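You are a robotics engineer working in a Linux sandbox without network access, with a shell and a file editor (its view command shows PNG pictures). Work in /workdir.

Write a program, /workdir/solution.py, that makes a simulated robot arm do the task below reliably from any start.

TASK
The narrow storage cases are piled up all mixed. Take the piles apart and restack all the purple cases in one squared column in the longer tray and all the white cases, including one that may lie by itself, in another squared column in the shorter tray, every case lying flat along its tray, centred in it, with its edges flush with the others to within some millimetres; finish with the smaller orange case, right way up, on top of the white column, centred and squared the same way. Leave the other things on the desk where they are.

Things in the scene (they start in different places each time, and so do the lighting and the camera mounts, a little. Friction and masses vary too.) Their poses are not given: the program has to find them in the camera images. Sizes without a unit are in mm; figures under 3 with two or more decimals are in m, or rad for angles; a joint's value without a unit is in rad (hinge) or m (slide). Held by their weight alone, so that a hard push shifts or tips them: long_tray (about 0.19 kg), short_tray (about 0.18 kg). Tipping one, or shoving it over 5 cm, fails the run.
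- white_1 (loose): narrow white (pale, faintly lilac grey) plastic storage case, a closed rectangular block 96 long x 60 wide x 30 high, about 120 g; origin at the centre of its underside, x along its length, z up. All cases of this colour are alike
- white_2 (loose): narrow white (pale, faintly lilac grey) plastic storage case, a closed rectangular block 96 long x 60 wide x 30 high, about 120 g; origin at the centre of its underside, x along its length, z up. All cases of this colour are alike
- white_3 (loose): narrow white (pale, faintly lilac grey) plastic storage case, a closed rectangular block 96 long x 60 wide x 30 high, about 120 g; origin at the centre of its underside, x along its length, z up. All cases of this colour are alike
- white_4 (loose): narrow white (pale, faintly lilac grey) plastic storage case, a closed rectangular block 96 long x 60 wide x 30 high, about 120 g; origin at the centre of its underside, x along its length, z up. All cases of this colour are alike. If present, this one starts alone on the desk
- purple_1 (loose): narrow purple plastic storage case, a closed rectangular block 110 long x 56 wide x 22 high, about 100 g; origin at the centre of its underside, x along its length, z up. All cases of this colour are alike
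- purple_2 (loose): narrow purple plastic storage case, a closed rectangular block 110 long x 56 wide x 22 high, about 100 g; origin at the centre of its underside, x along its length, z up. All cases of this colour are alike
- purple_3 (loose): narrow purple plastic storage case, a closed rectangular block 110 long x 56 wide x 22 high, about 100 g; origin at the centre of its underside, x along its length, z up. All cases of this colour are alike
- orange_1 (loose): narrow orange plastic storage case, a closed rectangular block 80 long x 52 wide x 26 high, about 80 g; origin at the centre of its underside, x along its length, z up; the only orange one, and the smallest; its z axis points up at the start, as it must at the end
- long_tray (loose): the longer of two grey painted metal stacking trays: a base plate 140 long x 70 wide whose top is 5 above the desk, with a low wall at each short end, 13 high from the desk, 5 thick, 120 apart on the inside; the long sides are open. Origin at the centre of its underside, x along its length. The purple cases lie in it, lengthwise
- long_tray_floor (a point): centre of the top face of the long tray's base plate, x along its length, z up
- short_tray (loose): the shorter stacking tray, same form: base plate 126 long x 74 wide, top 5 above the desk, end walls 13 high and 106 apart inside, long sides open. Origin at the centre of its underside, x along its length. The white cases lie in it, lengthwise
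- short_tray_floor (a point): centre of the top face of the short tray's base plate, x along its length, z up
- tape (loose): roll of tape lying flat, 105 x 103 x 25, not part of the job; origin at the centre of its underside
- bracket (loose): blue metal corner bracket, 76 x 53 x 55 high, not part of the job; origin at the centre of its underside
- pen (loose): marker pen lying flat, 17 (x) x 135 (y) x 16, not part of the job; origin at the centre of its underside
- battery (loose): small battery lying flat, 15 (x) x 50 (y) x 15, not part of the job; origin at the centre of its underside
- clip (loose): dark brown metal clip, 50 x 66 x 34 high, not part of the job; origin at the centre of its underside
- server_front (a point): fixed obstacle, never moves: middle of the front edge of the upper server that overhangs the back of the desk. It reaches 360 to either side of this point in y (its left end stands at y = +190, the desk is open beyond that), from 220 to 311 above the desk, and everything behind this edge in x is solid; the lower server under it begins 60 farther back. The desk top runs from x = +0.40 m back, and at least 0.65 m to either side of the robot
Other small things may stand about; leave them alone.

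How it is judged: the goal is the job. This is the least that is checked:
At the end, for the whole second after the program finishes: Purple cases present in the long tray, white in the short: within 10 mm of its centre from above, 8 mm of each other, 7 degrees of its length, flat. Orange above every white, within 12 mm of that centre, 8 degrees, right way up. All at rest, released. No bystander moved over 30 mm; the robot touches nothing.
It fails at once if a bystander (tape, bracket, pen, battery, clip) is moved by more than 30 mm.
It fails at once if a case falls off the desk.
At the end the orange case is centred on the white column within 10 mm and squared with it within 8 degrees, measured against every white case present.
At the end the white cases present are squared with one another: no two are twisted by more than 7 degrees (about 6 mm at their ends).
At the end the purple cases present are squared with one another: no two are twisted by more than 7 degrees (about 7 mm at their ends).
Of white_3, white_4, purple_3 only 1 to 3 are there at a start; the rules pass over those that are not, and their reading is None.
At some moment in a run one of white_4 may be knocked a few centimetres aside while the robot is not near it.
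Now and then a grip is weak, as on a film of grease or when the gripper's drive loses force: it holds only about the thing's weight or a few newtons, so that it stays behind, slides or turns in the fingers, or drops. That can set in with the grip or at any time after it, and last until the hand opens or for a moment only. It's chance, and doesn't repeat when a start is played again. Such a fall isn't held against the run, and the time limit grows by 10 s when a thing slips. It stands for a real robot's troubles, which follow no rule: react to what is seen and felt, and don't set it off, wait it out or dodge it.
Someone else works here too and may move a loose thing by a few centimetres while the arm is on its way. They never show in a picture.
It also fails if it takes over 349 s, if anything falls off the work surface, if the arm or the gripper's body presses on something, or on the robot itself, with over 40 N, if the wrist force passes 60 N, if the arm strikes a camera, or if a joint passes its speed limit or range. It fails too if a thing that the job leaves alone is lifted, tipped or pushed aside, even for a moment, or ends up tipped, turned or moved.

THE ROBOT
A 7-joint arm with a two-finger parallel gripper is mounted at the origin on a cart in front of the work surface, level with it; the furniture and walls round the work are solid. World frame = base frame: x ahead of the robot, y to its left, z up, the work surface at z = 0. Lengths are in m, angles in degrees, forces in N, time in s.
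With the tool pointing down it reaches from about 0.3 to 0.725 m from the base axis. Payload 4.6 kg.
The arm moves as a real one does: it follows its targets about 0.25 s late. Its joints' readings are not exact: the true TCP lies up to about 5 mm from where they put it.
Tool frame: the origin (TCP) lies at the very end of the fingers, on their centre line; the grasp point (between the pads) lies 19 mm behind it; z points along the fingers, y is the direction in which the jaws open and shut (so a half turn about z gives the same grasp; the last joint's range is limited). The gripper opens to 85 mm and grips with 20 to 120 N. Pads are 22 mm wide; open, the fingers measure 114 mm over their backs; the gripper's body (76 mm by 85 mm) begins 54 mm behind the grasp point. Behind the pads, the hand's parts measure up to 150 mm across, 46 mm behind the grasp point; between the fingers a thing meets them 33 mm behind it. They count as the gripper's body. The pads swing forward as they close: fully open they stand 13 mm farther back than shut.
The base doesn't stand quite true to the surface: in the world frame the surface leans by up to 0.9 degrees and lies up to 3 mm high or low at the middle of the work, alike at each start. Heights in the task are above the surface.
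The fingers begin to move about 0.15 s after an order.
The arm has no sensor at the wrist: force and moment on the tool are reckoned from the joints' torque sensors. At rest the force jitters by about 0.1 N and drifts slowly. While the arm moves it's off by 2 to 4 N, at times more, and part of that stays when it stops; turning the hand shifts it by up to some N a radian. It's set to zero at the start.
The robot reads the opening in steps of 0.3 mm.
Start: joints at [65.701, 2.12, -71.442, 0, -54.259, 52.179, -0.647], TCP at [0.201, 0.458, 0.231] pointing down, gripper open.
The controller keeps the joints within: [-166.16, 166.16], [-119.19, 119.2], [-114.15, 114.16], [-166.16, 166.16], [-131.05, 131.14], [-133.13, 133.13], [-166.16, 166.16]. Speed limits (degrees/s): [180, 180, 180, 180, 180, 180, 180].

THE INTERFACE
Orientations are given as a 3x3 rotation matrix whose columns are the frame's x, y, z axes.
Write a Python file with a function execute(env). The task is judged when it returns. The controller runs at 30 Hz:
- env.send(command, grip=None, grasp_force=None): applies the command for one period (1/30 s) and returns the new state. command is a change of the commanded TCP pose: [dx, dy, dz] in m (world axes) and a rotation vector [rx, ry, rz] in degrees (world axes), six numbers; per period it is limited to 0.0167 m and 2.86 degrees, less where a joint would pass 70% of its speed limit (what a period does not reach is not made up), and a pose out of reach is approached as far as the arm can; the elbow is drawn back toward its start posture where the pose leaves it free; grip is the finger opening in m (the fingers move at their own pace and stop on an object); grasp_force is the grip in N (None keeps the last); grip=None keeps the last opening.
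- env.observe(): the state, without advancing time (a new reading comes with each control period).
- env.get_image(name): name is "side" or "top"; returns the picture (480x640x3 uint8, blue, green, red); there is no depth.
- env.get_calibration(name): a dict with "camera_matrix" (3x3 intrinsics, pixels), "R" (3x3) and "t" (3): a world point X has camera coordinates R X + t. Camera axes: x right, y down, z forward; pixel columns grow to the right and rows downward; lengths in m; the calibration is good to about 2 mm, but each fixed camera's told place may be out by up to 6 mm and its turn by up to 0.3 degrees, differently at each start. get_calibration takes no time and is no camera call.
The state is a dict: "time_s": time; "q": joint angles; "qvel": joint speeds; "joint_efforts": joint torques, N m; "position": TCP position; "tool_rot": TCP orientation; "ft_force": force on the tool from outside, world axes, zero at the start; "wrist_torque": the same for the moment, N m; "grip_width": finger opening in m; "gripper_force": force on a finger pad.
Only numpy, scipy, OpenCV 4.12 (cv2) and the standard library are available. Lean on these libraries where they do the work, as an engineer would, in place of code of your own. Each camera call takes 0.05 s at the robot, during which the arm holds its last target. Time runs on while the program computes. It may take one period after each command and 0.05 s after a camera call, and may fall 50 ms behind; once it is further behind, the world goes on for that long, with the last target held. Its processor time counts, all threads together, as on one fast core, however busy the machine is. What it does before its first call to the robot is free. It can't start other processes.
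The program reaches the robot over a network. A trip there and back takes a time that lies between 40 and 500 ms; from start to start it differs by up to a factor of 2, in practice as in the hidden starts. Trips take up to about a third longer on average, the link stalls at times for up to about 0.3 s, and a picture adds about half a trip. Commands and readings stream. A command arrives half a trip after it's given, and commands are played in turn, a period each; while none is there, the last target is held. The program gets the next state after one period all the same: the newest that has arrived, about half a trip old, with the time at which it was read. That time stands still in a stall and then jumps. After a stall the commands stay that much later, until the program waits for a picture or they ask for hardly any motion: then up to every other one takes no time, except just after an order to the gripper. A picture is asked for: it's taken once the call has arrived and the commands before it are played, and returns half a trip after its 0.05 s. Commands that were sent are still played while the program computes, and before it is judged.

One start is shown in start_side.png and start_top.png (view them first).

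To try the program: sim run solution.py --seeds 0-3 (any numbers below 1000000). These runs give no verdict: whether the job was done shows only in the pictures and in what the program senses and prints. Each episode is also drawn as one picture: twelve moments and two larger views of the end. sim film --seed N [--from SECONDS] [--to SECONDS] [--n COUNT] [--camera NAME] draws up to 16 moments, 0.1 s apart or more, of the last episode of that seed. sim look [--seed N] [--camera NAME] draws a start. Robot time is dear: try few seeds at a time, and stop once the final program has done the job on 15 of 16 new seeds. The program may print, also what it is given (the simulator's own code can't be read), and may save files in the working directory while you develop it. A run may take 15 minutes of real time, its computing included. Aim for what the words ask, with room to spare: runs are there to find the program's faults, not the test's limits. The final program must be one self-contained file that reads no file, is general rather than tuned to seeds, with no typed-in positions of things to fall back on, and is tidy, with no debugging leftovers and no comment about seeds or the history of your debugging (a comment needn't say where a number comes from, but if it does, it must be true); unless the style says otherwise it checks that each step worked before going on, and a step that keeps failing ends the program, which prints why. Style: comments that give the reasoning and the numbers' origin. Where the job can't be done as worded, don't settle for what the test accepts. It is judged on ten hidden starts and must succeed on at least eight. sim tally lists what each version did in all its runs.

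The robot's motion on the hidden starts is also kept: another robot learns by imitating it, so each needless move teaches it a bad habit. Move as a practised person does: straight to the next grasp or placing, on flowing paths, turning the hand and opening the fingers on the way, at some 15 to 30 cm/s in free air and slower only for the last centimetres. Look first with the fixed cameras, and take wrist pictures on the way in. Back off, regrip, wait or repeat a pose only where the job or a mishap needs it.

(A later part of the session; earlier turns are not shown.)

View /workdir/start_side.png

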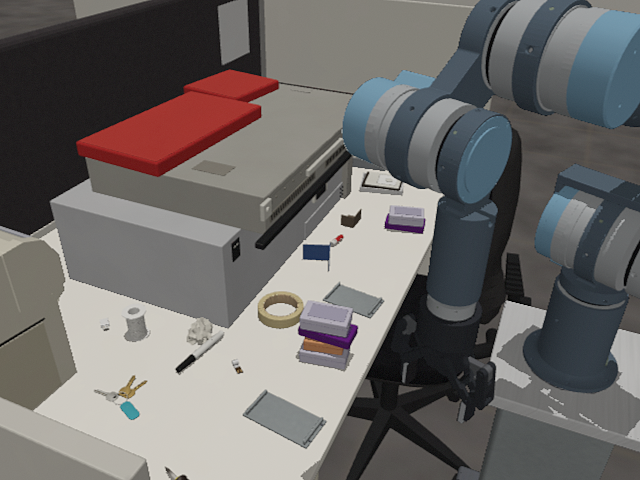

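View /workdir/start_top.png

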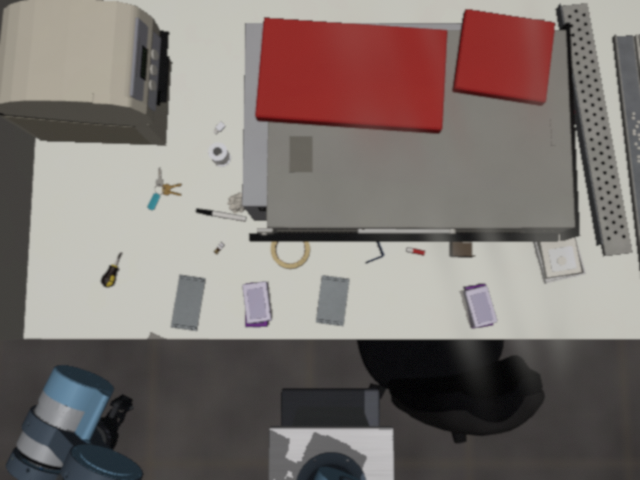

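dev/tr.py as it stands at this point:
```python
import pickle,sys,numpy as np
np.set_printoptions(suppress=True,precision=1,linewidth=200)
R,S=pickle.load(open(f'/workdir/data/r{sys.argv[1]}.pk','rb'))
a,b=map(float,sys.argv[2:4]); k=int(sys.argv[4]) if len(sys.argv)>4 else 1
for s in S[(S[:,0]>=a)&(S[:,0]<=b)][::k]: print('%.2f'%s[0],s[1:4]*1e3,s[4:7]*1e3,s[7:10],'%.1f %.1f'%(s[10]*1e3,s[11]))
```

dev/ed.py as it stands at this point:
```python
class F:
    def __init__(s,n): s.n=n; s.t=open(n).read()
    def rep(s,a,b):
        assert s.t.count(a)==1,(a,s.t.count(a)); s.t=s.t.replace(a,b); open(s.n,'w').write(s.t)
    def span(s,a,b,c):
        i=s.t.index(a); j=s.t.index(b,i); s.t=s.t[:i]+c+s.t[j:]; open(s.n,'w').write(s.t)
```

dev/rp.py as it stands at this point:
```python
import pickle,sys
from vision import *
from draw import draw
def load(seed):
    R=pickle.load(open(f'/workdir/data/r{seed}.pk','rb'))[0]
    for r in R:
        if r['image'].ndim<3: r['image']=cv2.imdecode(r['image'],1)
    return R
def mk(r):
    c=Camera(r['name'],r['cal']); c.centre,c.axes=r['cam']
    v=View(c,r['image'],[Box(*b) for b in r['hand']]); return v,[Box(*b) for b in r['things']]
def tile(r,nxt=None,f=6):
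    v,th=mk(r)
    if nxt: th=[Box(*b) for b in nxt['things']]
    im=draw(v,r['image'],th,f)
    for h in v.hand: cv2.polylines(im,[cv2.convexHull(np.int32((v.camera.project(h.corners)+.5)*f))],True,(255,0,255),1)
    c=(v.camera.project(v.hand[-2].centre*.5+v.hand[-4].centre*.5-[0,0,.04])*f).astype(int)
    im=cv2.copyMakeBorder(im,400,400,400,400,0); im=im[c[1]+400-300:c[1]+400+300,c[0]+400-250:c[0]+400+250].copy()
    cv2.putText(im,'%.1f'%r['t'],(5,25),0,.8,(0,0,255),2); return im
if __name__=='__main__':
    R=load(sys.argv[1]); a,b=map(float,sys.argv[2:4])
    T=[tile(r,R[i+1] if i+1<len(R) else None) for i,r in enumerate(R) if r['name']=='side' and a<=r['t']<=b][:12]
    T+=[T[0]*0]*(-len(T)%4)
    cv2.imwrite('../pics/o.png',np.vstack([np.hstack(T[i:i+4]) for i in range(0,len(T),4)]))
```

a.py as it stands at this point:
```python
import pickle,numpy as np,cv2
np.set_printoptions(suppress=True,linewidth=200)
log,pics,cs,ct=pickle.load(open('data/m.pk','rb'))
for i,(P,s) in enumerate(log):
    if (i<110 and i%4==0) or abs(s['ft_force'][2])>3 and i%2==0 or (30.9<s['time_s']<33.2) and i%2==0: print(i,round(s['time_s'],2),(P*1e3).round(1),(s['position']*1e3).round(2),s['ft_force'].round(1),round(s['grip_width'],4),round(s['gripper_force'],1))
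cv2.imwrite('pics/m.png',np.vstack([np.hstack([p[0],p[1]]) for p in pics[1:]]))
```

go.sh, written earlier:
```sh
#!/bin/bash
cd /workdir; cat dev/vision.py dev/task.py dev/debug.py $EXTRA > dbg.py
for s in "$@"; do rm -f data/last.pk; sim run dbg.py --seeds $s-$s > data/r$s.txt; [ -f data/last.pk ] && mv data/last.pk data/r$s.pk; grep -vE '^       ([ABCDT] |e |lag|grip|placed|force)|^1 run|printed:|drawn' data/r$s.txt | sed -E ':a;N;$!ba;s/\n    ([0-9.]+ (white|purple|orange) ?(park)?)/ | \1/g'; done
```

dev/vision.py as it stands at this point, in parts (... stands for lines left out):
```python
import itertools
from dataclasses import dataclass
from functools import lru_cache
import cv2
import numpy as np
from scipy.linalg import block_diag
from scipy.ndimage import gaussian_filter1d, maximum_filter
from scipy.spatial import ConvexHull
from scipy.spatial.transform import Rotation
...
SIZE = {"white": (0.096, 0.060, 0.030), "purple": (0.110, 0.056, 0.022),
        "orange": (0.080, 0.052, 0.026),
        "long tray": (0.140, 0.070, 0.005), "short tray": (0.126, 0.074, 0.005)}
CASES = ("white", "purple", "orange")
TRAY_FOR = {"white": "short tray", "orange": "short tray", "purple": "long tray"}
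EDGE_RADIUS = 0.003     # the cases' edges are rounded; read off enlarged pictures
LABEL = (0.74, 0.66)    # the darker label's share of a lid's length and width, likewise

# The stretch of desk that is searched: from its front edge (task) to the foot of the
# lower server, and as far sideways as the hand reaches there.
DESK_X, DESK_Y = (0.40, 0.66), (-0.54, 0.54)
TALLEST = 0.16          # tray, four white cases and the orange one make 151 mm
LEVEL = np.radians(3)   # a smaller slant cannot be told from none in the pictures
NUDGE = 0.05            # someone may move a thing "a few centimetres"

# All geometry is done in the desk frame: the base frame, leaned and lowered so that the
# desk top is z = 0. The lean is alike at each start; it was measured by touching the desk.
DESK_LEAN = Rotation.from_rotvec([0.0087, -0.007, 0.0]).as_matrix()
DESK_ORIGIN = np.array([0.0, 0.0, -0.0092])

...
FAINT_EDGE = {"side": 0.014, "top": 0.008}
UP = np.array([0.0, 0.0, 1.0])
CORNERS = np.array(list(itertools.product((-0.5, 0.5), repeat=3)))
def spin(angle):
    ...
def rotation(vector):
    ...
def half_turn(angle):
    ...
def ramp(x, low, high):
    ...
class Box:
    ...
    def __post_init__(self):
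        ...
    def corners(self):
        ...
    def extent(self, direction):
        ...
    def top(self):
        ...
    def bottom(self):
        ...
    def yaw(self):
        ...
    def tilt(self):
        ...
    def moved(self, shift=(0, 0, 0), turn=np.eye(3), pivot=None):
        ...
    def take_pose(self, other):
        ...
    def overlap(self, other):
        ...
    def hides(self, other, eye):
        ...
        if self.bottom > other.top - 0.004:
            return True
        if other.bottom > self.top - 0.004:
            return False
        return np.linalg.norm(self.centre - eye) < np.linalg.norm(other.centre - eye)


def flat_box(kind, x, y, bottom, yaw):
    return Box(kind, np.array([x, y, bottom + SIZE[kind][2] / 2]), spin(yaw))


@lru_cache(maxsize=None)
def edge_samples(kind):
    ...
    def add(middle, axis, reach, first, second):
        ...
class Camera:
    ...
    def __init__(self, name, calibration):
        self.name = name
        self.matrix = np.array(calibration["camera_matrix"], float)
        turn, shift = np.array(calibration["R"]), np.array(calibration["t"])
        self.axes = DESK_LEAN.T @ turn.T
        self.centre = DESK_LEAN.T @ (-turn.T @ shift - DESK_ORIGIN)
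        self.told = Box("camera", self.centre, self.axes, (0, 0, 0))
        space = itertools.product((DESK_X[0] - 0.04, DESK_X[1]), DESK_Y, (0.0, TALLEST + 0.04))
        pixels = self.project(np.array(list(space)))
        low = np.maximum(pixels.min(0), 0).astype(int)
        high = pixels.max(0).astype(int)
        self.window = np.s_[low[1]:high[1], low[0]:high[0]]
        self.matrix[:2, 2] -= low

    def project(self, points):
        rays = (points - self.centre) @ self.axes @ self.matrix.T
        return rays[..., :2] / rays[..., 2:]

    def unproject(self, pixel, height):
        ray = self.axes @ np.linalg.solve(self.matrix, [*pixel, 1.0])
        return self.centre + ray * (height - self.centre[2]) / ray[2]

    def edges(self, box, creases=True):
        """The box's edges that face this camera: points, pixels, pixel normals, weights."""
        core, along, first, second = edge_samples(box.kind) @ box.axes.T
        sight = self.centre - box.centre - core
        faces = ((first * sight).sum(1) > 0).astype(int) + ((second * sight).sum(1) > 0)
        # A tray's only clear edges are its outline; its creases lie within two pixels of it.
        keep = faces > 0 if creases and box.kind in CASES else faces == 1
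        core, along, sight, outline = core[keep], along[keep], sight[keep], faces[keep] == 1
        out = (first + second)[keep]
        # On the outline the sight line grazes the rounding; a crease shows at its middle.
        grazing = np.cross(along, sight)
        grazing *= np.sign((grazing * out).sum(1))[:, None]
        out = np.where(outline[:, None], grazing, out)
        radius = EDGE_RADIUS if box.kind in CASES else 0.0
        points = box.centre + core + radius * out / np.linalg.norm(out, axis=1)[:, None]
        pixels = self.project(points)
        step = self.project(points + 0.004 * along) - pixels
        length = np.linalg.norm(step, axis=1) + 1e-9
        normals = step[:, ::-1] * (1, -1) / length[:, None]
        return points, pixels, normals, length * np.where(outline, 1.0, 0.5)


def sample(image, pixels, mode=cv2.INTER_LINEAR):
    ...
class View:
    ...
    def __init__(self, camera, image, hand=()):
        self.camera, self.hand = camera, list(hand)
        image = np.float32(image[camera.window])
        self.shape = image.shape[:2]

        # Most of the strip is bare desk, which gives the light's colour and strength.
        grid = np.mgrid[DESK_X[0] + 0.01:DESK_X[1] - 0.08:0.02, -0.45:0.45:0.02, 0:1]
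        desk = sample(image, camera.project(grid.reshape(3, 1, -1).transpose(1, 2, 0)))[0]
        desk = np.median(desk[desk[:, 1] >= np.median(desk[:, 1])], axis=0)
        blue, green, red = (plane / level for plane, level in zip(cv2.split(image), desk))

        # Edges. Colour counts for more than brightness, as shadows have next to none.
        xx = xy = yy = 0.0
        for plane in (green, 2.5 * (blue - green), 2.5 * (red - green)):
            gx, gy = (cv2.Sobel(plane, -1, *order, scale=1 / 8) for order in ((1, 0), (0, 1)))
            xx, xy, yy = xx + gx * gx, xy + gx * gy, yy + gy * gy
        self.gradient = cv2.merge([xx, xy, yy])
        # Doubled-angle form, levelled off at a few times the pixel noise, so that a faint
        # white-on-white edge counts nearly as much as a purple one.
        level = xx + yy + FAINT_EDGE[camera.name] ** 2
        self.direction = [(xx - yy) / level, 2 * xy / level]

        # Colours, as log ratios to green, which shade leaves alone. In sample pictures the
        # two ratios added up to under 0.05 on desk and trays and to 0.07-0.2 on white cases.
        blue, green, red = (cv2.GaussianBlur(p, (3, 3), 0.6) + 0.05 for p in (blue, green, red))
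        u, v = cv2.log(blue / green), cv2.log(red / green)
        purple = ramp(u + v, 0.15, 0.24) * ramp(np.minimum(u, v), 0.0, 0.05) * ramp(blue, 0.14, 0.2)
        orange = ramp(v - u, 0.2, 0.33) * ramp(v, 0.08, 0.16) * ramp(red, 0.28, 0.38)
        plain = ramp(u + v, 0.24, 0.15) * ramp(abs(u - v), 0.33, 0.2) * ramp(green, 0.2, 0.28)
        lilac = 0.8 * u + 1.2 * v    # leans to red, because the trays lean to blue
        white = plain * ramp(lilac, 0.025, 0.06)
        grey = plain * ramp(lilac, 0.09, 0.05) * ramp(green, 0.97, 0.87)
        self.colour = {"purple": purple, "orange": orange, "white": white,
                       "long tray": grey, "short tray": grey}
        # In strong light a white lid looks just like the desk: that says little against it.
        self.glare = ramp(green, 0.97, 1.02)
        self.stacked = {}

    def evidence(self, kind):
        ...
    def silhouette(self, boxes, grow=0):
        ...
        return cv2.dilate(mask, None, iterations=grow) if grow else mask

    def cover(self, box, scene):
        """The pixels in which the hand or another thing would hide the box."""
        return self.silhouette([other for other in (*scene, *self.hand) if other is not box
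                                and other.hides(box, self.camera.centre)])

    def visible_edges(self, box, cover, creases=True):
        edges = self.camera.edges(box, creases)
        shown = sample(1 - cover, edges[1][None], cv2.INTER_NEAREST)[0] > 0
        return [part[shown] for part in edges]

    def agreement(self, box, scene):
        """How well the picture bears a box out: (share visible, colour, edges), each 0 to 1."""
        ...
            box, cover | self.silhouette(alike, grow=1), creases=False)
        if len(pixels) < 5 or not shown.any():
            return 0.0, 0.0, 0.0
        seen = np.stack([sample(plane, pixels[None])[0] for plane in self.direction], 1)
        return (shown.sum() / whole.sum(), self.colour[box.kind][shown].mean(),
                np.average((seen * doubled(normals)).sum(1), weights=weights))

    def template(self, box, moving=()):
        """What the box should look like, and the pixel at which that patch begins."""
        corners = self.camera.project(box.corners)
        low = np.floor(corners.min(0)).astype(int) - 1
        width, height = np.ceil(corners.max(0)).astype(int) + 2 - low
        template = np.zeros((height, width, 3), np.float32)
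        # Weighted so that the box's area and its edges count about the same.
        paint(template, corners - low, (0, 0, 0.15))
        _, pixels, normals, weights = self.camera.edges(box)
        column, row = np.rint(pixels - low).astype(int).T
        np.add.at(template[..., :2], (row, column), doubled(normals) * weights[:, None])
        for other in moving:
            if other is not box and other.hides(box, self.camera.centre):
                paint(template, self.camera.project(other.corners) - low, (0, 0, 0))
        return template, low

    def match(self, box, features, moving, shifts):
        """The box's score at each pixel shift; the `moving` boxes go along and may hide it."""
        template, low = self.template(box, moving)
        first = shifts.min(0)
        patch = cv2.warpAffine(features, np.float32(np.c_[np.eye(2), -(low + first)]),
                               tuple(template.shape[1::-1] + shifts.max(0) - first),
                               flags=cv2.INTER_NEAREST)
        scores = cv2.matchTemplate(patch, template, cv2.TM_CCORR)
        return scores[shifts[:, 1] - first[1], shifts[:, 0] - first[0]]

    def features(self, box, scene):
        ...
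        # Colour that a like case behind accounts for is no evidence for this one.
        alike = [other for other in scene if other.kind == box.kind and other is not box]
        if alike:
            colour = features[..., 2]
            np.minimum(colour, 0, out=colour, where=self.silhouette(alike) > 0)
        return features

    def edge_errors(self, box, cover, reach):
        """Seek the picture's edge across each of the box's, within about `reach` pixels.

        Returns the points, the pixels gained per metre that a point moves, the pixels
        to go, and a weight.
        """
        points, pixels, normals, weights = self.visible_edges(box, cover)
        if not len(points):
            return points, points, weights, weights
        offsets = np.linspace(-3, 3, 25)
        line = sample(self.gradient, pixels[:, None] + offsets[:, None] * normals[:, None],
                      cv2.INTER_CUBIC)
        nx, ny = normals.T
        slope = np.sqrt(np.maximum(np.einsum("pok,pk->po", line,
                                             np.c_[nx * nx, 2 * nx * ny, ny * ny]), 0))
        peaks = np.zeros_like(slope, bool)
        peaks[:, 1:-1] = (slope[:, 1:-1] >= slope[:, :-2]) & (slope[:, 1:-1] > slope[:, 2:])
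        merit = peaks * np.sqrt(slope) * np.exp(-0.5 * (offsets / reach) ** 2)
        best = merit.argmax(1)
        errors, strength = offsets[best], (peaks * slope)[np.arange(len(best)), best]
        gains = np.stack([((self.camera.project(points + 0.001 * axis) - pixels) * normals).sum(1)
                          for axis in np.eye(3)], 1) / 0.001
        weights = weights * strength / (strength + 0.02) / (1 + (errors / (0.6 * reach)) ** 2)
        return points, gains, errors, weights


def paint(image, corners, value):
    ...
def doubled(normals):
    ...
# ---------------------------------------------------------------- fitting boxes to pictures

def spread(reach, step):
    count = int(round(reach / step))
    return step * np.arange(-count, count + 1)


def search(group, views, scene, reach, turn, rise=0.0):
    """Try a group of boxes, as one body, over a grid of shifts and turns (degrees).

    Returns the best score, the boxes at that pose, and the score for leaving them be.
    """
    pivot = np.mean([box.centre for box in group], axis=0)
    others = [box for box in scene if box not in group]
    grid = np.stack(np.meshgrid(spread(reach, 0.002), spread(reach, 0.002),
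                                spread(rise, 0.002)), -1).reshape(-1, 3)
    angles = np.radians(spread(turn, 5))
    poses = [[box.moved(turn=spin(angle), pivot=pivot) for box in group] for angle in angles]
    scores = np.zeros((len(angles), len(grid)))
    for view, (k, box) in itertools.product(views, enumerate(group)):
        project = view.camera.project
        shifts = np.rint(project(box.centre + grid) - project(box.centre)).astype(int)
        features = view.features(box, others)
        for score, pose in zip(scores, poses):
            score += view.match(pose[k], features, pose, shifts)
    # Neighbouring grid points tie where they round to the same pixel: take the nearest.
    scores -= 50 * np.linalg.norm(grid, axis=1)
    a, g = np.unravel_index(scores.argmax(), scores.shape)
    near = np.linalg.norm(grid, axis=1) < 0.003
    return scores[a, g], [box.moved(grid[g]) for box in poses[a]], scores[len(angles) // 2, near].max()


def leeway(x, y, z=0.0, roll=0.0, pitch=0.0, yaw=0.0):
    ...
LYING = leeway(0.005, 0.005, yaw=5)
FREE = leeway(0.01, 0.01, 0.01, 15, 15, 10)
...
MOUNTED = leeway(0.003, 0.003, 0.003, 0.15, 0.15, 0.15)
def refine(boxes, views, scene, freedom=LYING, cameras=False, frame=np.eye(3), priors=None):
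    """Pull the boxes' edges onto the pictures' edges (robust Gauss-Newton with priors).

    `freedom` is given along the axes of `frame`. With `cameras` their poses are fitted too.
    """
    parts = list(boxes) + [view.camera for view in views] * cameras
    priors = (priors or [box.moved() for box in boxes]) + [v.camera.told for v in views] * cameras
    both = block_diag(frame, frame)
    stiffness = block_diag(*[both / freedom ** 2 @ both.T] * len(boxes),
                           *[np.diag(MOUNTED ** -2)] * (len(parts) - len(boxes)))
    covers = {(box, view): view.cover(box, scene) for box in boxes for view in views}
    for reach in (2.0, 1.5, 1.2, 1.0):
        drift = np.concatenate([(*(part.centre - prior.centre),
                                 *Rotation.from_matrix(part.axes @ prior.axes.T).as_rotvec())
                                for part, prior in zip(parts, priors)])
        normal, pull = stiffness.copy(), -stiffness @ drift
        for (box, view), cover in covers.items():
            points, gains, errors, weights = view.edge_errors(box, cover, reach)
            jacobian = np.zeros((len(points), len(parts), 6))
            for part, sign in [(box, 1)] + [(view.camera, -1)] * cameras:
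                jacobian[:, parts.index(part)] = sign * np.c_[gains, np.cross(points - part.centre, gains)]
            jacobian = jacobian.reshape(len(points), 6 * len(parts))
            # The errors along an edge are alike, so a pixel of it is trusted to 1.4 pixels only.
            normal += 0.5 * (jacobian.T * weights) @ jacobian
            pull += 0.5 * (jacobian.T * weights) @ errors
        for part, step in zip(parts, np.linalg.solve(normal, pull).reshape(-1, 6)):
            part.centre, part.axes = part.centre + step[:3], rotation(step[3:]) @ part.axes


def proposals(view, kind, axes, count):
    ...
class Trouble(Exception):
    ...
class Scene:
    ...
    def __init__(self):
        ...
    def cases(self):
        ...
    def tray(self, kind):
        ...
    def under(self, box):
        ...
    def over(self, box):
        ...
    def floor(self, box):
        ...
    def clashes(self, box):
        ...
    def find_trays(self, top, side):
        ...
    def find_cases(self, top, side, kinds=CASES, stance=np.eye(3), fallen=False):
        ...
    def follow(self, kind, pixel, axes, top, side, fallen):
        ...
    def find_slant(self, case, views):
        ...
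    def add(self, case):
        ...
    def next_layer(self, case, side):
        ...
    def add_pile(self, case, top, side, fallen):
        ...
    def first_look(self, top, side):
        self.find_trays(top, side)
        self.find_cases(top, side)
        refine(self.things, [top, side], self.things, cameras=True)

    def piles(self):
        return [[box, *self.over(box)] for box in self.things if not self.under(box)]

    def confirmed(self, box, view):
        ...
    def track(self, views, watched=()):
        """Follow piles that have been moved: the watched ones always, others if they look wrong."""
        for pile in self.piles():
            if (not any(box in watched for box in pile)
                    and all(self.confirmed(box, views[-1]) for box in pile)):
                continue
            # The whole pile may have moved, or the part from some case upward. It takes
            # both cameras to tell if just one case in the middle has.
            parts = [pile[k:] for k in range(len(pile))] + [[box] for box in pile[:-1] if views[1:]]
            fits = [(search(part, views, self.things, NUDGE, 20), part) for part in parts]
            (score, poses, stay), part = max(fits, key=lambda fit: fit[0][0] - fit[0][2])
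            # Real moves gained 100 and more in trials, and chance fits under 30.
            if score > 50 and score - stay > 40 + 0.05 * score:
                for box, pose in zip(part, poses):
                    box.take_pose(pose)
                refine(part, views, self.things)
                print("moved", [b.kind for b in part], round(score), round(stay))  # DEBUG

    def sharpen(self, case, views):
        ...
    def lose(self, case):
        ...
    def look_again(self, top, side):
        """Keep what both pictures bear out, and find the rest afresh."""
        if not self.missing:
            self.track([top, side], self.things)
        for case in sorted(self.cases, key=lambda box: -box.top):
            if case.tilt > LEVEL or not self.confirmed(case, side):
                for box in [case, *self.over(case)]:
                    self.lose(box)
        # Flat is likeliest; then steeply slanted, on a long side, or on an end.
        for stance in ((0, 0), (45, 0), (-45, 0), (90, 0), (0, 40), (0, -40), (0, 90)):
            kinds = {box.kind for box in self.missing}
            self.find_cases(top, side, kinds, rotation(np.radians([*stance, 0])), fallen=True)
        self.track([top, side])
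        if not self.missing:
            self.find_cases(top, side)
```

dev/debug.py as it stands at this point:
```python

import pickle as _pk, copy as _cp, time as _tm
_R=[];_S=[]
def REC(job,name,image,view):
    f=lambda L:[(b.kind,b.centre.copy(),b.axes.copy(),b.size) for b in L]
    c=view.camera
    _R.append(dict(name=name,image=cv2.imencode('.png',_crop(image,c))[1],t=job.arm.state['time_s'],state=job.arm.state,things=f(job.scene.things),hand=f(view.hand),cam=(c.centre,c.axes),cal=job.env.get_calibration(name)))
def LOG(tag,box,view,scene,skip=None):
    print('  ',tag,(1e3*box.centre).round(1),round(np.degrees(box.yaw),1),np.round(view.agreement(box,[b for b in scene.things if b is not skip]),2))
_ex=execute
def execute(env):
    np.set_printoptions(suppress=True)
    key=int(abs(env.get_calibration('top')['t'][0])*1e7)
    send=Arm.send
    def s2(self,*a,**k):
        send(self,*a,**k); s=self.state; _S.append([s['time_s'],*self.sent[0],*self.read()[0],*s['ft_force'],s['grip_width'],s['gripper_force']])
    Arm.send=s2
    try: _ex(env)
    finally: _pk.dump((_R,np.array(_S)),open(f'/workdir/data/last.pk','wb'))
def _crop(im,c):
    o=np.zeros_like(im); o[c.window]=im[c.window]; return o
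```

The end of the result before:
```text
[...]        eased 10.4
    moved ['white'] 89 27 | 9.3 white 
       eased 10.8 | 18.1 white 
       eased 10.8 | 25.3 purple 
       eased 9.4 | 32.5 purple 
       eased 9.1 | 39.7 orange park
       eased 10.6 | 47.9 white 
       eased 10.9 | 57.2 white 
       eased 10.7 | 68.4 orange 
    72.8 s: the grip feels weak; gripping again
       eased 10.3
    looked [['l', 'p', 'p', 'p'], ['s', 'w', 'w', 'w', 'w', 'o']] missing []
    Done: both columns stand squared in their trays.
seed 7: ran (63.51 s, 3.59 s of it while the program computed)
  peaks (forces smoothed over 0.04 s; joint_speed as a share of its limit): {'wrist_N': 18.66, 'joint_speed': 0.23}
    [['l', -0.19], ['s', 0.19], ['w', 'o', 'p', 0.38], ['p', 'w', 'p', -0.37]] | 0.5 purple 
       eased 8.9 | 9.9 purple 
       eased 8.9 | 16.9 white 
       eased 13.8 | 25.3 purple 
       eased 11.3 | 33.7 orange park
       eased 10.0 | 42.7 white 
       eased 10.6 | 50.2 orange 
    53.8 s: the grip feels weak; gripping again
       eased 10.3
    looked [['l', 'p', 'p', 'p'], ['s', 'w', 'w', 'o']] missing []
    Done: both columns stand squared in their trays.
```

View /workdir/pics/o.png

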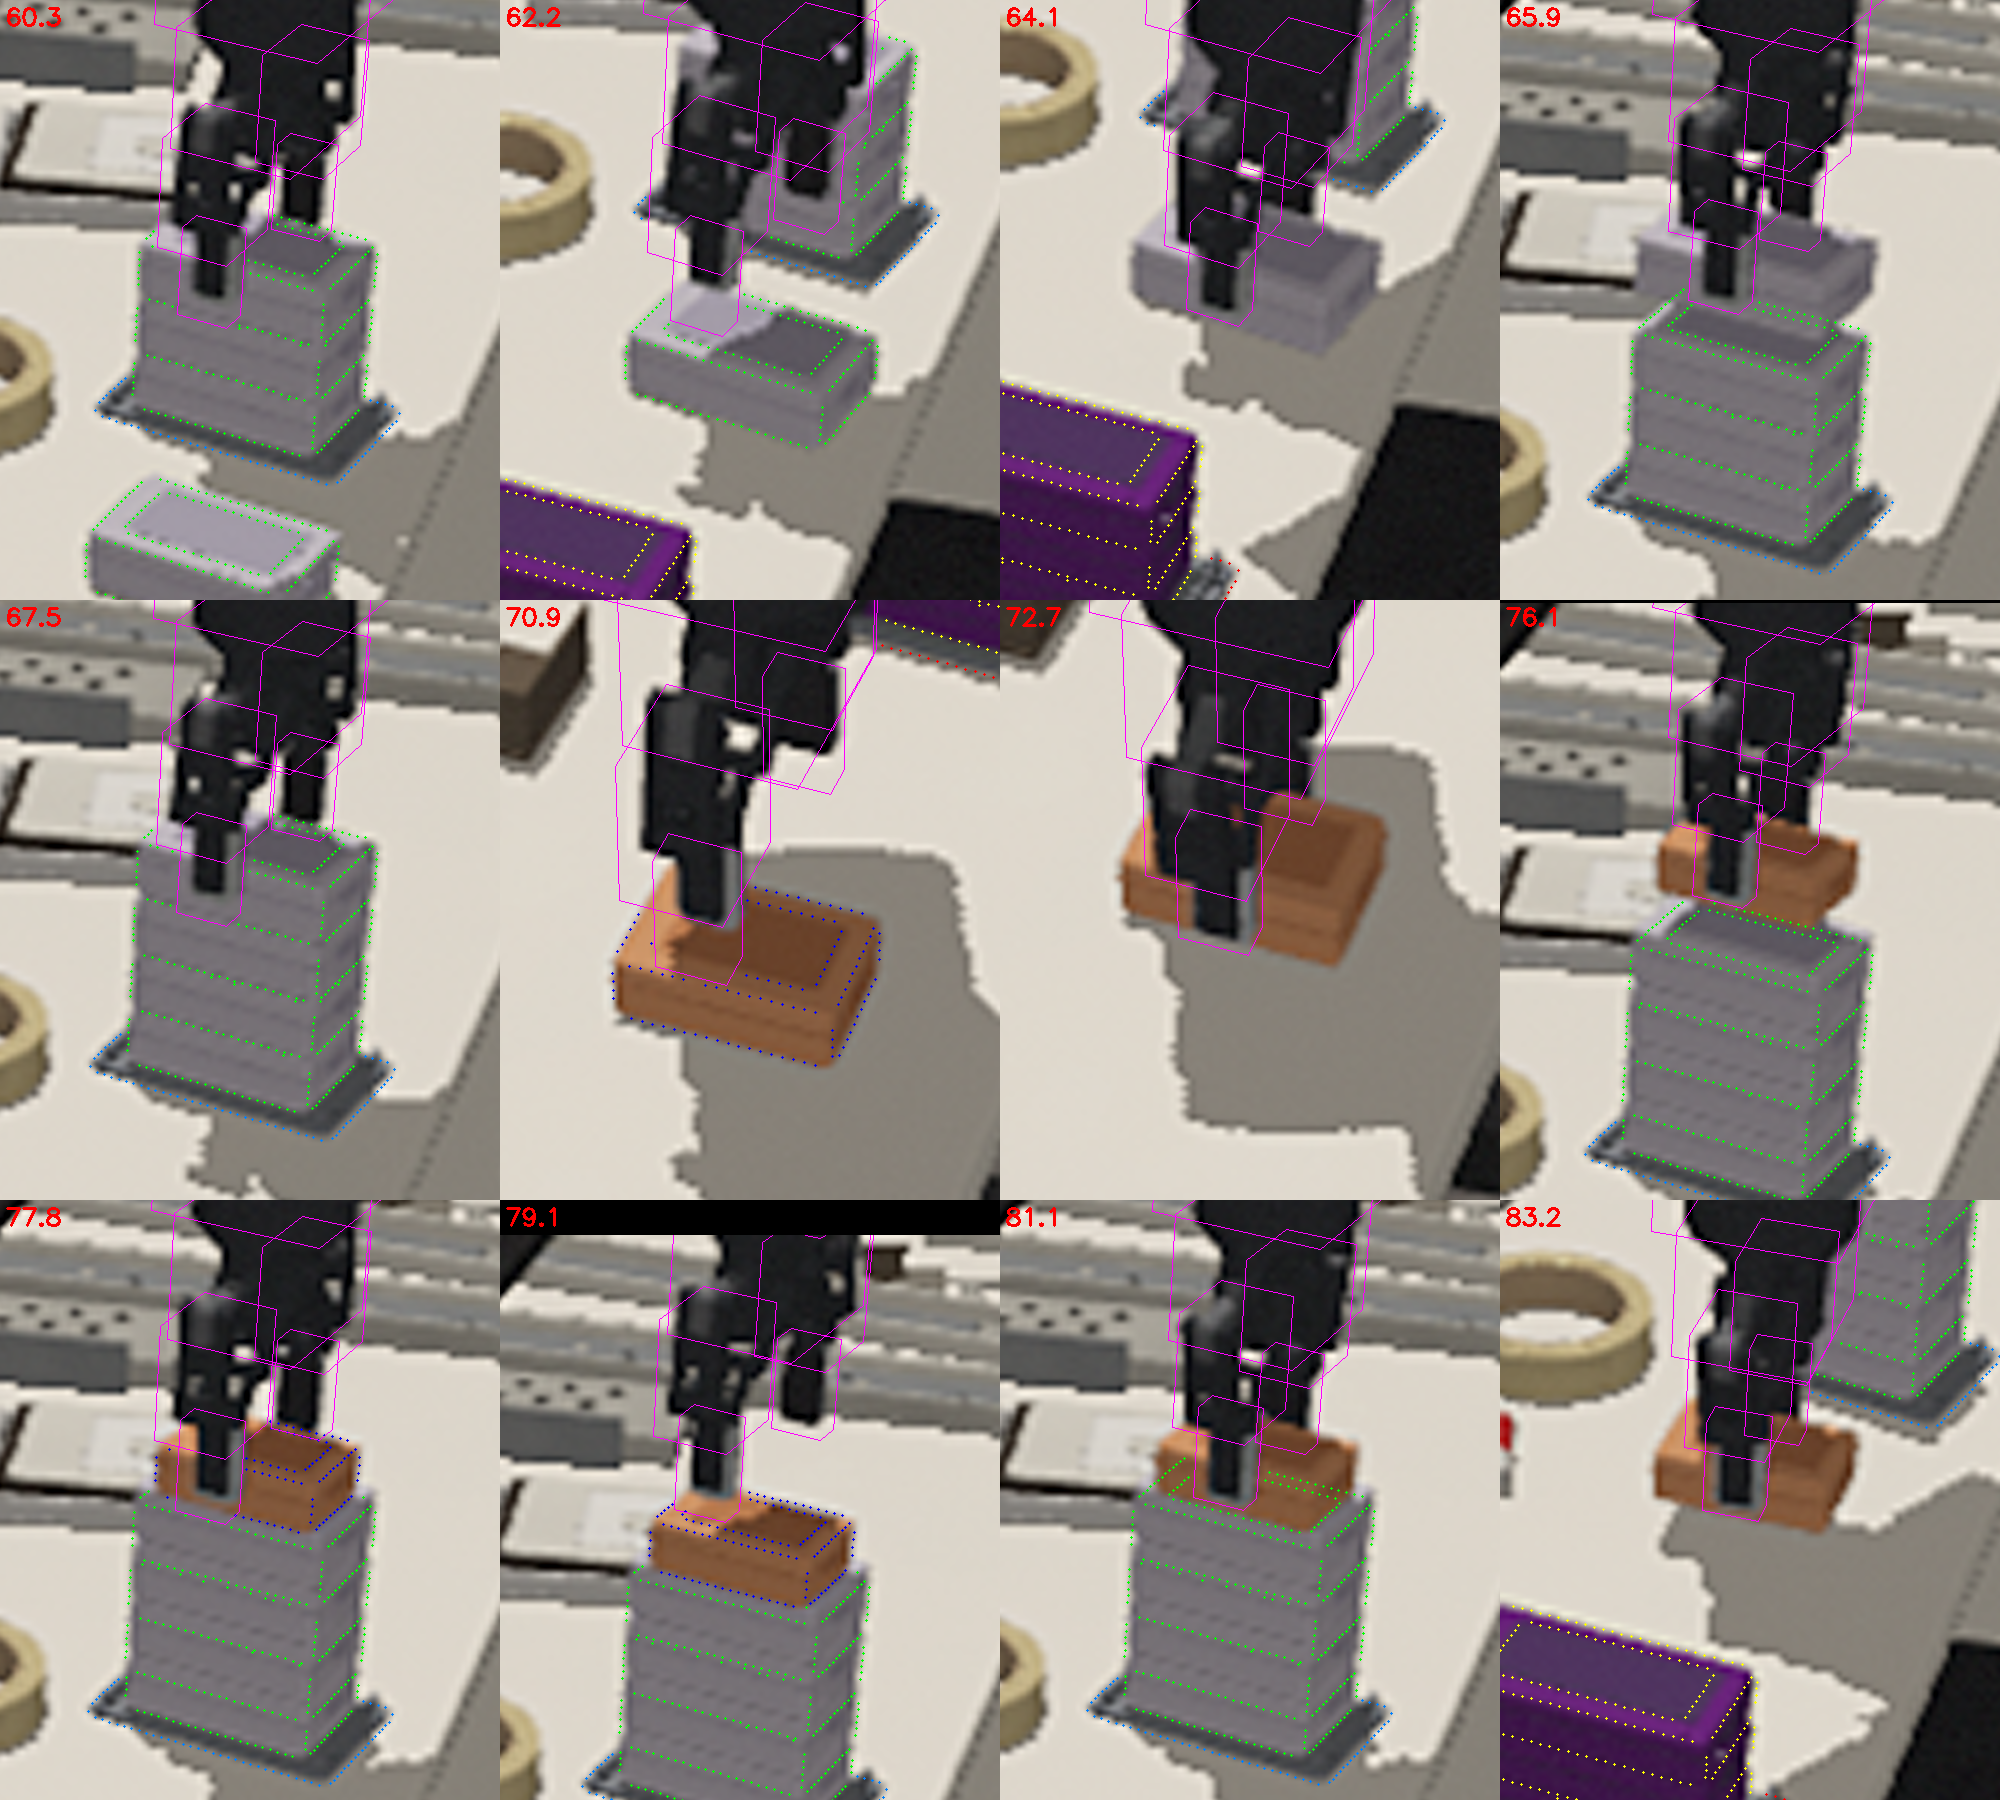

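```bash
cd /workdir/dev; python3 tr.py 1 64 67.6 4; python3 - <<'E'
from ed import F
v=F('vision.py'); t=F('task.py')
v.rep("def edges(self, box, creases=True):","def edges(self, box, joints=(), creases=True):")
v.rep('''        """The box's edges that face this camera: points, pixels, pixel normals, weights."""''','''        """The box's edges that face this camera: points, pixels, pixel normals, weights.

        Edges at the heights in `joints` are left out.
        """''')
v.rep('''        core, along, sight, outline = core[keep]''','''        for height in joints:
            keep &= abs(box.centre[2] + core[:, 2] - height) > 0.004
        core, along, sight, outline = core[keep]''')
v.rep('''def flat_box(''','''def joints(box, scene):
    """The heights at which a case meets its like. Such a joint hardly shows, and a fit that
    expected it would lock on to the seam of a lid instead."""
    return [(box.centre[2] + other.centre[2]) / 2 for other in scene if other.kind == box.kind
            and abs(abs(box.centre[2] - other.centre[2]) - box.size[2]) < 0.004
            and np.linalg.norm((box.centre - other.centre)[:2]) < 0.012]


def flat_box(''')
v.rep("def visible_edges(self, box, cover, creases=True):\n        edges = self.camera.edges(box, creases)","def visible_edges(self, box, cover, joints=(), creases=True):\n        edges = self.camera.edges(box, joints, creases)")
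v.rep("def template(self, box, moving=()):","def template(self, box, moving=(), joints=()):")
v.rep("_, pixels, normals, weights = self.camera.edges(box)","_, pixels, normals, weights = self.camera.edges(box, joints)")
v.rep("def match(self, box, features, moving, shifts):","def match(self, box, features, moving, joints, shifts):")
v.rep("self.template(box, moving)","self.template(box, moving, joints)")
v.rep("features = view.features(box, others)","features, hidden = view.features(box, others), joints(box, scene)")
v.rep("view.match(pose[k], features, pose, shifts)","view.match(pose[k], features, pose, hidden, shifts)")
v.rep("def edge_errors(self, box, cover, reach):","def edge_errors(self, box, cover, joints, reach):")
v.rep("points, pixels, normals, weights = self.visible_edges(box, cover)","points, pixels, normals, weights = self.visible_edges(box, cover, joints)")
v.rep("view.edge_errors(box, cover, reach)","view.edge_errors(box, cover, joints(box, scene), reach)")
E
cat > t3.py <<'E'
from rp import *
rng=np.random.default_rng(0)
for seed in sys.argv[1:]:
    R=load(seed); G=[];S=[]
    for i,r in enumerate(R[2:-1],2):
        if r['name']!='side' or (seed=='1' and r['t']>77): continue
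        v,th=mk(r); nx=[Box(*b) for b in R[i+1]['things']]
        s=Scene(); s.things=th
        tcp=v.hand[-2].centre*.5+v.hand[-4].centre*.5
        held=len(th)<len(nx) or len(th)<len(R[2]['things'])
        if held and r['state']['grip_width']>.07: s.things=nx
        elif held:
            k=min(CASES,key=lambda k:abs(SIZE[k][1]-r['state']['grip_width'])); v.hand.append(Box(k,tcp-[0,0,.021],v.hand[0].axes))
        for p in s.piles():
            if p[0].kind in CASES or abs(p[0].centre[1]-tcp[1])>.06: continue
            for k in range(len(p)):
                sc,po,st=search(p[k:],[v],s.things,NUDGE,20); G.append((round(sc-st),round(1e3*np.linalg.norm(po[0].centre-p[k].centre)),round(r['t']),k,len(p)))
            for k in {0,len(p)-1}:
                a=rng.uniform(0,6.3); d=.02*np.array([np.cos(a),np.sin(a),0]); q=[b.moved(d) for b in p[k:]]
                sc,po,st=search(q,[v],[b for b in s.things if b not in p[k:]]+q,NUDGE,20); S.append((round(sc-st),round(1e3*np.linalg.norm(po[0].centre-p[k].centre)),k,len(p)))
    print(seed,'false',sorted(G)[::-1][:6]); print('  20mm weakest',sorted(S)[:6],'worst err',sorted(S,key=lambda x:-x[1])[:4])
E
python3 t3.py 1 3 4 5 6 7
```

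```text
64.12 [ 447.7 -230.     5.1] [ 448.3 -230.1    5.6] [-6.7  1.6 12.2] 60.0 18.7
64.24 [ 447.7 -230.    10. ] [ 448.4 -230.1    5.6] [-6.6  1.5 12. ] 60.0 18.9
64.38 [ 448.  -231.4   30.6] [ 448.4 -230.1    5.6] [-6.8  1.6 12.4] 60.0 19.0
64.52 [ 449.1 -239.1   62.5] [ 448.3 -230.1    6. ] [-3.9  0.2 -1.3] 59.7 21.8
64.64 [ 450.8 -250.3   97.5] [ 447.4 -229.8   12.7] [-4.1  0.9 -3.9] 59.7 21.8
64.78 [ 453.6 -268.7  123.2] [ 448.3 -232.7   32.4] [-5.2  1.8 -3.2] 59.7 21.8
64.92 [ 458.7 -301.7  128.6] [ 450.2 -240.5   62.9] [-5.   1.6 -2.4] 59.7 21.8
65.04 [ 464.3 -338.5  128.6] [ 452.2 -251.2   92. ] [-4.7  2.2 -1. ] 59.7 21.8
65.18 [ 469.2 -370.7  127.1] [ 455.2 -272.1  115.5] [-4.8  3.1 -2.1] 59.7 21.8
65.31 [ 470.9 -382.3  121.2] [ 459.6 -299.5  124.8] [-4.6  3.6 -1.1] 59.7 21.8
65.41 [ 471.  -382.8  118.7] [ 463.4 -324.3  127.9] [-5.   2.2 -1.6] 59.7 21.8
65.58 [ 471.  -382.8  118.6] [ 468.5 -360.2  127. ] [-5.6  1.3 -1. ] 59.7 21.8
65.96 [ 471.  -382.8  118.6] [ 470.9 -381.4  119.7] [-6.4  1.6 -0.7] 59.7 21.8
66.22 [ 470.9 -382.8  117.4] [ 471.1 -382.5  119.1] [-6.   1.7 -0.6] 59.7 21.8
66.38 [ 470.7 -382.8  110. ] [ 471.  -382.6  118.9] [-6.1  1.6 -0.5] 60.0 20.8
66.50 [ 470.6 -382.8  103. ] [ 471.  -382.7  118.8] [-6.1  1.5 -0.4] 60.0 20.8
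66.61 [ 470.6 -382.8  101.2] [ 471.2 -383.   117. ] [-5.9  1.4  0.1] 60.0 20.8
66.77 [ 470.6 -382.8  101.1] [ 470.8 -382.7  109.5] [-5.6  1.4 -0.4] 60.0 20.8
66.89 [ 470.6 -382.8  101.1] [ 470.6 -382.7  104.9] [-6.   1.  -0.8] 60.0 20.8
67.01 [ 470.6 -382.8  101.1] [ 470.6 -382.7  102.8] [-6.1  0.6 -0.4] 60.0 20.8
67.15 [ 470.6 -382.8  101.1] [ 470.7 -382.7  101.9] [-6.1  0.6  1.2] 61.2 0.0
1 false [(6, 4, 60, 3, 4), (6, 4, 60, 2, 4), (5, 4, 44, 2, 4), (4, 4, 36, 2, 3), (3, 4, 42, 2, 3), (3, 4, 27, 2, 3)]
  20mm weakest [(29, 9, 4, 5), (43, 11, 3, 4), (47, 18, 2, 3), (47, 19, 2, 3), (53, 5, 3, 4), (53, 7, 2, 3)] worst err [(47, 19, 2, 3), (47, 18, 2, 3), (67, 13, 4, 5), (43, 11, 3, 4)]
3 false [(4, 0, 63, 1, 3), (1, 4, 21, 2, 3), (0, 51, 9, 0, 1), (0, 3, 42, 3, 4), (0, 3, 42, 2, 4), (0, 3, 42, 1, 4)]
  20mm weakest [(27, 8, 2, 3), (73, 8, 3, 4), (75, 1, 0, 1), (80, 1, 2, 3), (87, 2, 3, 4), (92, 2, 2, 3)] worst err [(161, 58, 0, 1), (27, 8, 2, 3), (73, 8, 3, 4), (175, 3, 1, 2)]
4 false [(0, 3, 18, 1, 2), (0, 2, 10, 1, 2), (0, 0, 24, 1, 2), (0, 0, 24, 0, 2), (0, 0, 18, 0, 2), (0, 0, 16, 0, 1)]
  20mm weakest [(56, 3, 1, 2), (65, 2, 1, 2), (92, 3, 0, 1), (98, 2, 0, 2), (119, 1, 1, 2), (123, 2, 0, 2)] worst err [(92, 3, 0, 1), (56, 3, 1, 2), (123, 2, 0, 2), (65, 2, 1, 2)]
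5 false [(42, 50, 17, 0, 1), (20, 45, 74, 3, 4), (18, 46, 66, 2, 3), (12, 45, 74, 2, 4), (10, 55, 9, 0, 1), (10, 46, 83, 4, 5)]
  20mm weakest [(68, 3, 1, 2), (72, 2, 4, 5), (76, 71, 0, 1), (80, 2, 1, 2), (85, 4, 4, 5), (88, 2, 3, 4)] worst err [(76, 71, 0, 1), (133, 71, 0, 1), (91, 45, 2, 3), (90, 43, 3, 4)]
6 false [(10, 4, 38, 1, 3), (8, 4, 38, 2, 3), (7, 4, 40, 2, 4), (7, 4, 33, 2, 3), (6, 4, 40, 3, 4), (6, 4, 31, 1, 2)]
  20mm weakest [(70, 4, 1, 2), (74, 7, 2, 3), (76, 6, 2, 3), (84, 2, 3, 4), (92, 2, 2, 3), (93, 3, 4, 5)] worst err [(74, 7, 2, 3), (76, 6, 2, 3), (122, 5, 3, 4), (102, 4, 2, 3)]
7 false [(21, 47, 24, 0, 1), (12, 54, 8, 0, 1), (5, 2, 58, 2, 4), (3, 45, 34, 3, 4), (3, 4, 34, 2, 4), (2, 6, 50, 2, 3)]
  20mm weakest [(19, 42, 2, 3), (29, 6, 2, 3), (48, 49, 0, 1), (60, 4, 1, 2), (74, 2, 1, 2), (75, 1, 2, 3)] worst err [(90, 51, 0, 1), (48, 49, 0, 1), (92, 43, 3, 4), (19, 42, 2, 3)]
```

```bash
cd /workdir/dev; cat > t4.py <<'E'
from rp import *
O=[]
for seed in sys.argv[1:]:
    R=load(seed); out=[]
    for i,r in enumerate(R[:9]):
        if r['name']!='side' or i not in(1,4,8): continue
        v,th=mk(r)
        if i==1: th=[Box(*b) for b in R[2]['things']]
        im=cv2.GaussianBlur(np.float32(r['image'][v.camera.window]),(3,3),.6)
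        grid = np.mgrid[.41:.58:0.02, -0.45:0.45:0.02, 0:1]; px=v.camera.project(grid.reshape(3, 1, -1).transpose(1, 2, 0))
        d=sample(im,px)[0]; d=np.median(d[d[:,1]>=np.median(d[:,1])],0); im=im/d+.05; t=np.log(im[...,0]/im[...,2]); g=im[...,1]
        strip=cv2.erode(v.silhouette([Box('x',np.array([.47,0,0]),np.eye(3),(.14,.9,0))]),None)>v.silhouette(th+v.hand,grow=3)
        sh=strip&(g<.9)&(g>.4)
        s='%d shadow %.3f (%.2f) |'%(i,np.median(t[sh]) if sh.any() else 0,np.median(g[sh]) if sh.any() else 0)
        for b in th[:2]:
            m=cv2.erode(np.uint8(v.silhouette([b])>v.cover(b,th)),None)>0
            if m.any(): s+=' %.3f (%.2f)'%(np.median(t[m]),np.median(g[m]))
        out.append(s)
    print(seed,*out,sep='\n   ')
E
python3 t4.py 0 1 2 3 4 5 6 7
```

```text
0
   1 shadow 0.000 (0.00) | 0.091 (0.75) 0.091 (0.76)
   4 shadow -0.009 (0.64) | 0.090 (0.75) 0.092 (0.69)
   8 shadow -0.009 (0.64) | 0.090 (0.75) 0.093 (0.67)
1
   1 shadow -0.030 (0.65) | 0.108 (0.65) 0.107 (0.66)
   4 shadow -0.028 (0.65) | 0.110 (0.65) 0.106 (0.39)
   8 shadow -0.030 (0.65) | 0.112 (0.38) 0.111 (0.50)
2
   1 shadow -0.008 (0.80) | 0.101 (0.75) 0.101 (0.74)
3
   1 shadow 0.000 (0.00) | 0.075 (0.69) 0.073 (0.69)
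   4 shadow -0.017 (0.58) | 0.078 (0.36) 0.073 (0.69)
   8 shadow -0.017 (0.58) | 0.073 (0.38) 0.073 (0.69)
4
   1 shadow 0.000 (0.00) | 0.042 (0.82) 0.038 (0.77)
   4 shadow -0.067 (0.71) | 0.042 (0.83) 0.034 (0.61)
   8 shadow -0.062 (0.82) | 0.036 (0.51) 0.039 (0.77)
5
   1 shadow -0.108 (0.80) | -0.001 (0.74) -0.001 (0.74)
   4 shadow -0.106 (0.80) | 0.000 (0.69) -0.001 (0.44)
   8 shadow -0.107 (0.80) | 0.007 (0.40) -0.001 (0.61)
6
   1 shadow -0.033 (0.85) | 0.082 (0.75) 0.082 (0.75)
   4 shadow -0.031 (0.85) | 0.095 (0.49) 0.080 (0.75)
   8 shadow -0.031 (0.85) | 0.082 (0.65) 0.087 (0.50)
7
   1 shadow -0.037 (0.79) | 0.045 (0.77) 0.053 (0.76)
   4 shadow -0.042 (0.78) | 0.031 (0.42) 0.053 (0.76)
   8 shadow -0.042 (0.78) | 0.028 (0.46) 0.053 (0.76)
```

```bash
cd /workdir/dev; python3 - <<'E'
from ed import F
v=F('vision.py'); t=F('task.py')
v.rep('''        self.colour = {''','''        # Once its tint is known, a tray can be told from a shadow, which was 0.07-0.11 less blue.
        self.tint = u - v
        if camera.tray_tint is not None:
            grey *= ramp(self.tint - camera.tray_tint, -0.06, -0.03)
        self.colour = {''')
v.rep("        self.name = name\n","        self.name, self.tray_tint = name, None\n")
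v.rep('''        self.find_cases(top, side)
        refine(self.things, [top, side], self.things, cameras=True)
''','''        self.find_cases(top, side)
        refine(self.things, [top, side], self.things, cameras=True)
        for view in (top, side):
            trays = view.silhouette(self.things[:2]) > view.silhouette(self.cases)
            view.camera.tray_tint = np.median(view.tint[trays])
''')
v.rep("def search(group, views, scene, reach, turn, rise=0.0):","def search(group, views, scene, reach, turn, rise=0.0, toll=50):")
v.rep("    Returns the best score, the boxes","    A shift costs `toll` per metre; the default only breaks ties.\n    Returns the best score, the boxes")
v.rep("""    # Neighbouring grid points tie where they round to the same pixel: take the nearest.
    scores -= 50 *""","    scores -= toll *")
v.rep("NUDGE, 20), part)","NUDGE, 20, toll=500), part)")
v.rep("NUDGE = 0.05 ","NUDGE = 0.06 ")
v.rep("""            # Real moves gained 100 and more in trials, and chance fits under 30.
            if score > 50 and score - stay > 40 + 0.05 * score:""","""            # On sample pictures chance fits gained 10 at most, and 20 mm moves mostly over 50.
            if score > 40 and score - stay > 25:""")
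E
sed -i 's/    c=Camera(r\[.name.\],r\[.cal.\]); c.centre,c.axes=r\[.cam.\]/&; c.tray_tint=r.get("tint")/' rp.py; sed -i 's/cam=(c.centre,c.axes),/&tint=c.tray_tint,missing=f(job.scene.missing),/' debug.py; sed -i 's/|placed|force/|placed|force|eased/' go.sh
cat > drop.py <<'E'
import random as _rn
_fly=Arm.fly; _n=[0]; _used=set()
def _f(self,goal,axes,obstacles,hang=0.0):
    if self.held_width and _n[0]<4 and _rn.random()<.55:
        _n[0]+=1; a=self.target[0][1]; yy=a+_rn.uniform(.1,.95)*(goal[1]-a); send=self.send; done=[]
        def s(p,ax,grip=None):
            if not done and (p[1]-yy)*(goal[1]-a)>0: done.append(1); grip=self.held_width+.0006; print('INJECT',round(self.state['time_s'],1),p.round(3)); self._k=6
            elif done and self._k>0:
                self._k-=1
                if self._k==0: grip=self.held_width-.01
            Arm.send(self,p,ax,grip)
        self.send=s
        try: return _fly(self,goal,axes,obstacles,hang)
        finally: del self.send
    return _fly(self,goal,axes,obstacles,hang)
Arm.fly=_f
E
EXTRA=dev/drop.py ./go.sh 8 9 10
```

```text
seed 8: stopped at 29.72 s: the force at the wrist passed 60 N (29.72 s, 2.45 s of it while the program computed)
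  peaks (forces smoothed over 0.04 s; joint_speed as a share of its limit): {'wrist_N': 60.71, 'joint_speed': 0.24}; upsets: ['short_tray was moved 16 mm at 7.9 s', 'white_4 knocked at 26.5 s']
    [['l', -0.38], ['s', -0.2], ['p', 'w', 'p', 0.38], ['w', 0.18], ['w', 'o', 'p', 'w', 0.01]] | 0.5 purple 
    INJECT 8.3 [ 0.46  -0.292  0.084]
    8.8 s: the case slipped out of the fingers; looking again
    moved ['short tray'] 460 184
    looked [['l'], ['s'], ['p', 'w'], ['w'], ['w', 'o', 'p', 'w'], ['p']] missing [] | 11.9 white 
    moved ['white', 'orange', 'purple', 'white'] 544 506 | 19.1 purple 
    moved ['white'] 348 77 | 27.0 purple 
seed 9: stopped at 33.08 s: the force at the wrist passed 60 N (33.08 s, 3.57 s of it while the program computed)
  peaks (forces smoothed over 0.04 s; joint_speed as a share of its limit): {'wrist_N': 60.47, 'joint_speed': 0.31}; upsets: ['short_tray was moved 22 mm at 8.2 s']
    [['l', -0.18], ['s', -0.38], ['w', 'o', 'p', 0.38], ['p', 'w', 0.2], ['w', 0.0]] | 0.5 purple 
    moved ['short tray'] 117 67 | 9.8 white 
    INJECT 15.3 [ 0.466 -0.032  0.075]
    15.9 s: the case slipped out of the fingers; looking again
    looked [['l', 'p'], ['s'], ['w', 'o'], ['p'], ['w'], ['w']] missing [] | 18.2 white 
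    INJECT 23.4 [ 0.477 -0.159  0.074]
    23.9 s: the case slipped out of the fingers; looking again
    looked [['l', 'p'], ['s'], ['w', 'o'], ['p'], ['w'], ['w']] missing [] | 26.3 white 
    INJECT 32.1 [ 0.454 -0.333  0.069]
seed 10: stopped at 47.73 s: the force at the wrist passed 60 N (47.73 s, 4.49 s of it while the program computed)
  peaks (forces smoothed over 0.04 s; joint_speed as a share of its limit): {'wrist_N': 72.29, 'joint_speed': 0.25}
    [['l', 0.38], ['s', 0.01], ['w', 0.19], ['w', 'o', 'p', 'w', -0.18], ['p', 'w', 'p', -0.37]] | 0.5 white 
    INJECT 7.7 [ 0.465 -0.06   0.103]
    8.3 s: the case slipped out of the fingers; looking again
    looked [['l'], ['s', 'w3'], ['w'], ['w', 'o', 'p'], ['p', 'w', 'p']] missing [] | 10.8 purple 
    INJECT 17.2 [0.479 0.341 0.059]
    18.2 s: the case slipped out of the fingers; looking again
    looked [['l', 'p7'], ['s', 'w4'], ['w'], ['w', 'o'], ['p', 'w', 'p']] missing [] | 20.8 purple 
    INJECT 26.4 [0.48  0.371 0.033] | 28.8 white  | 36.2 purple 
    moved ['purple', 'white', 'purple'] 362 323
    INJECT 41.8 [ 0.463 -0.144  0.088]
    42.4 s: the case slipped out of the fingers; looking again
    looked [['l', 'p'], ['s', 'w'], ['w'], ['w', 'o'], ['p', 'w'], ['p']] missing [] | 44.8 purple
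```

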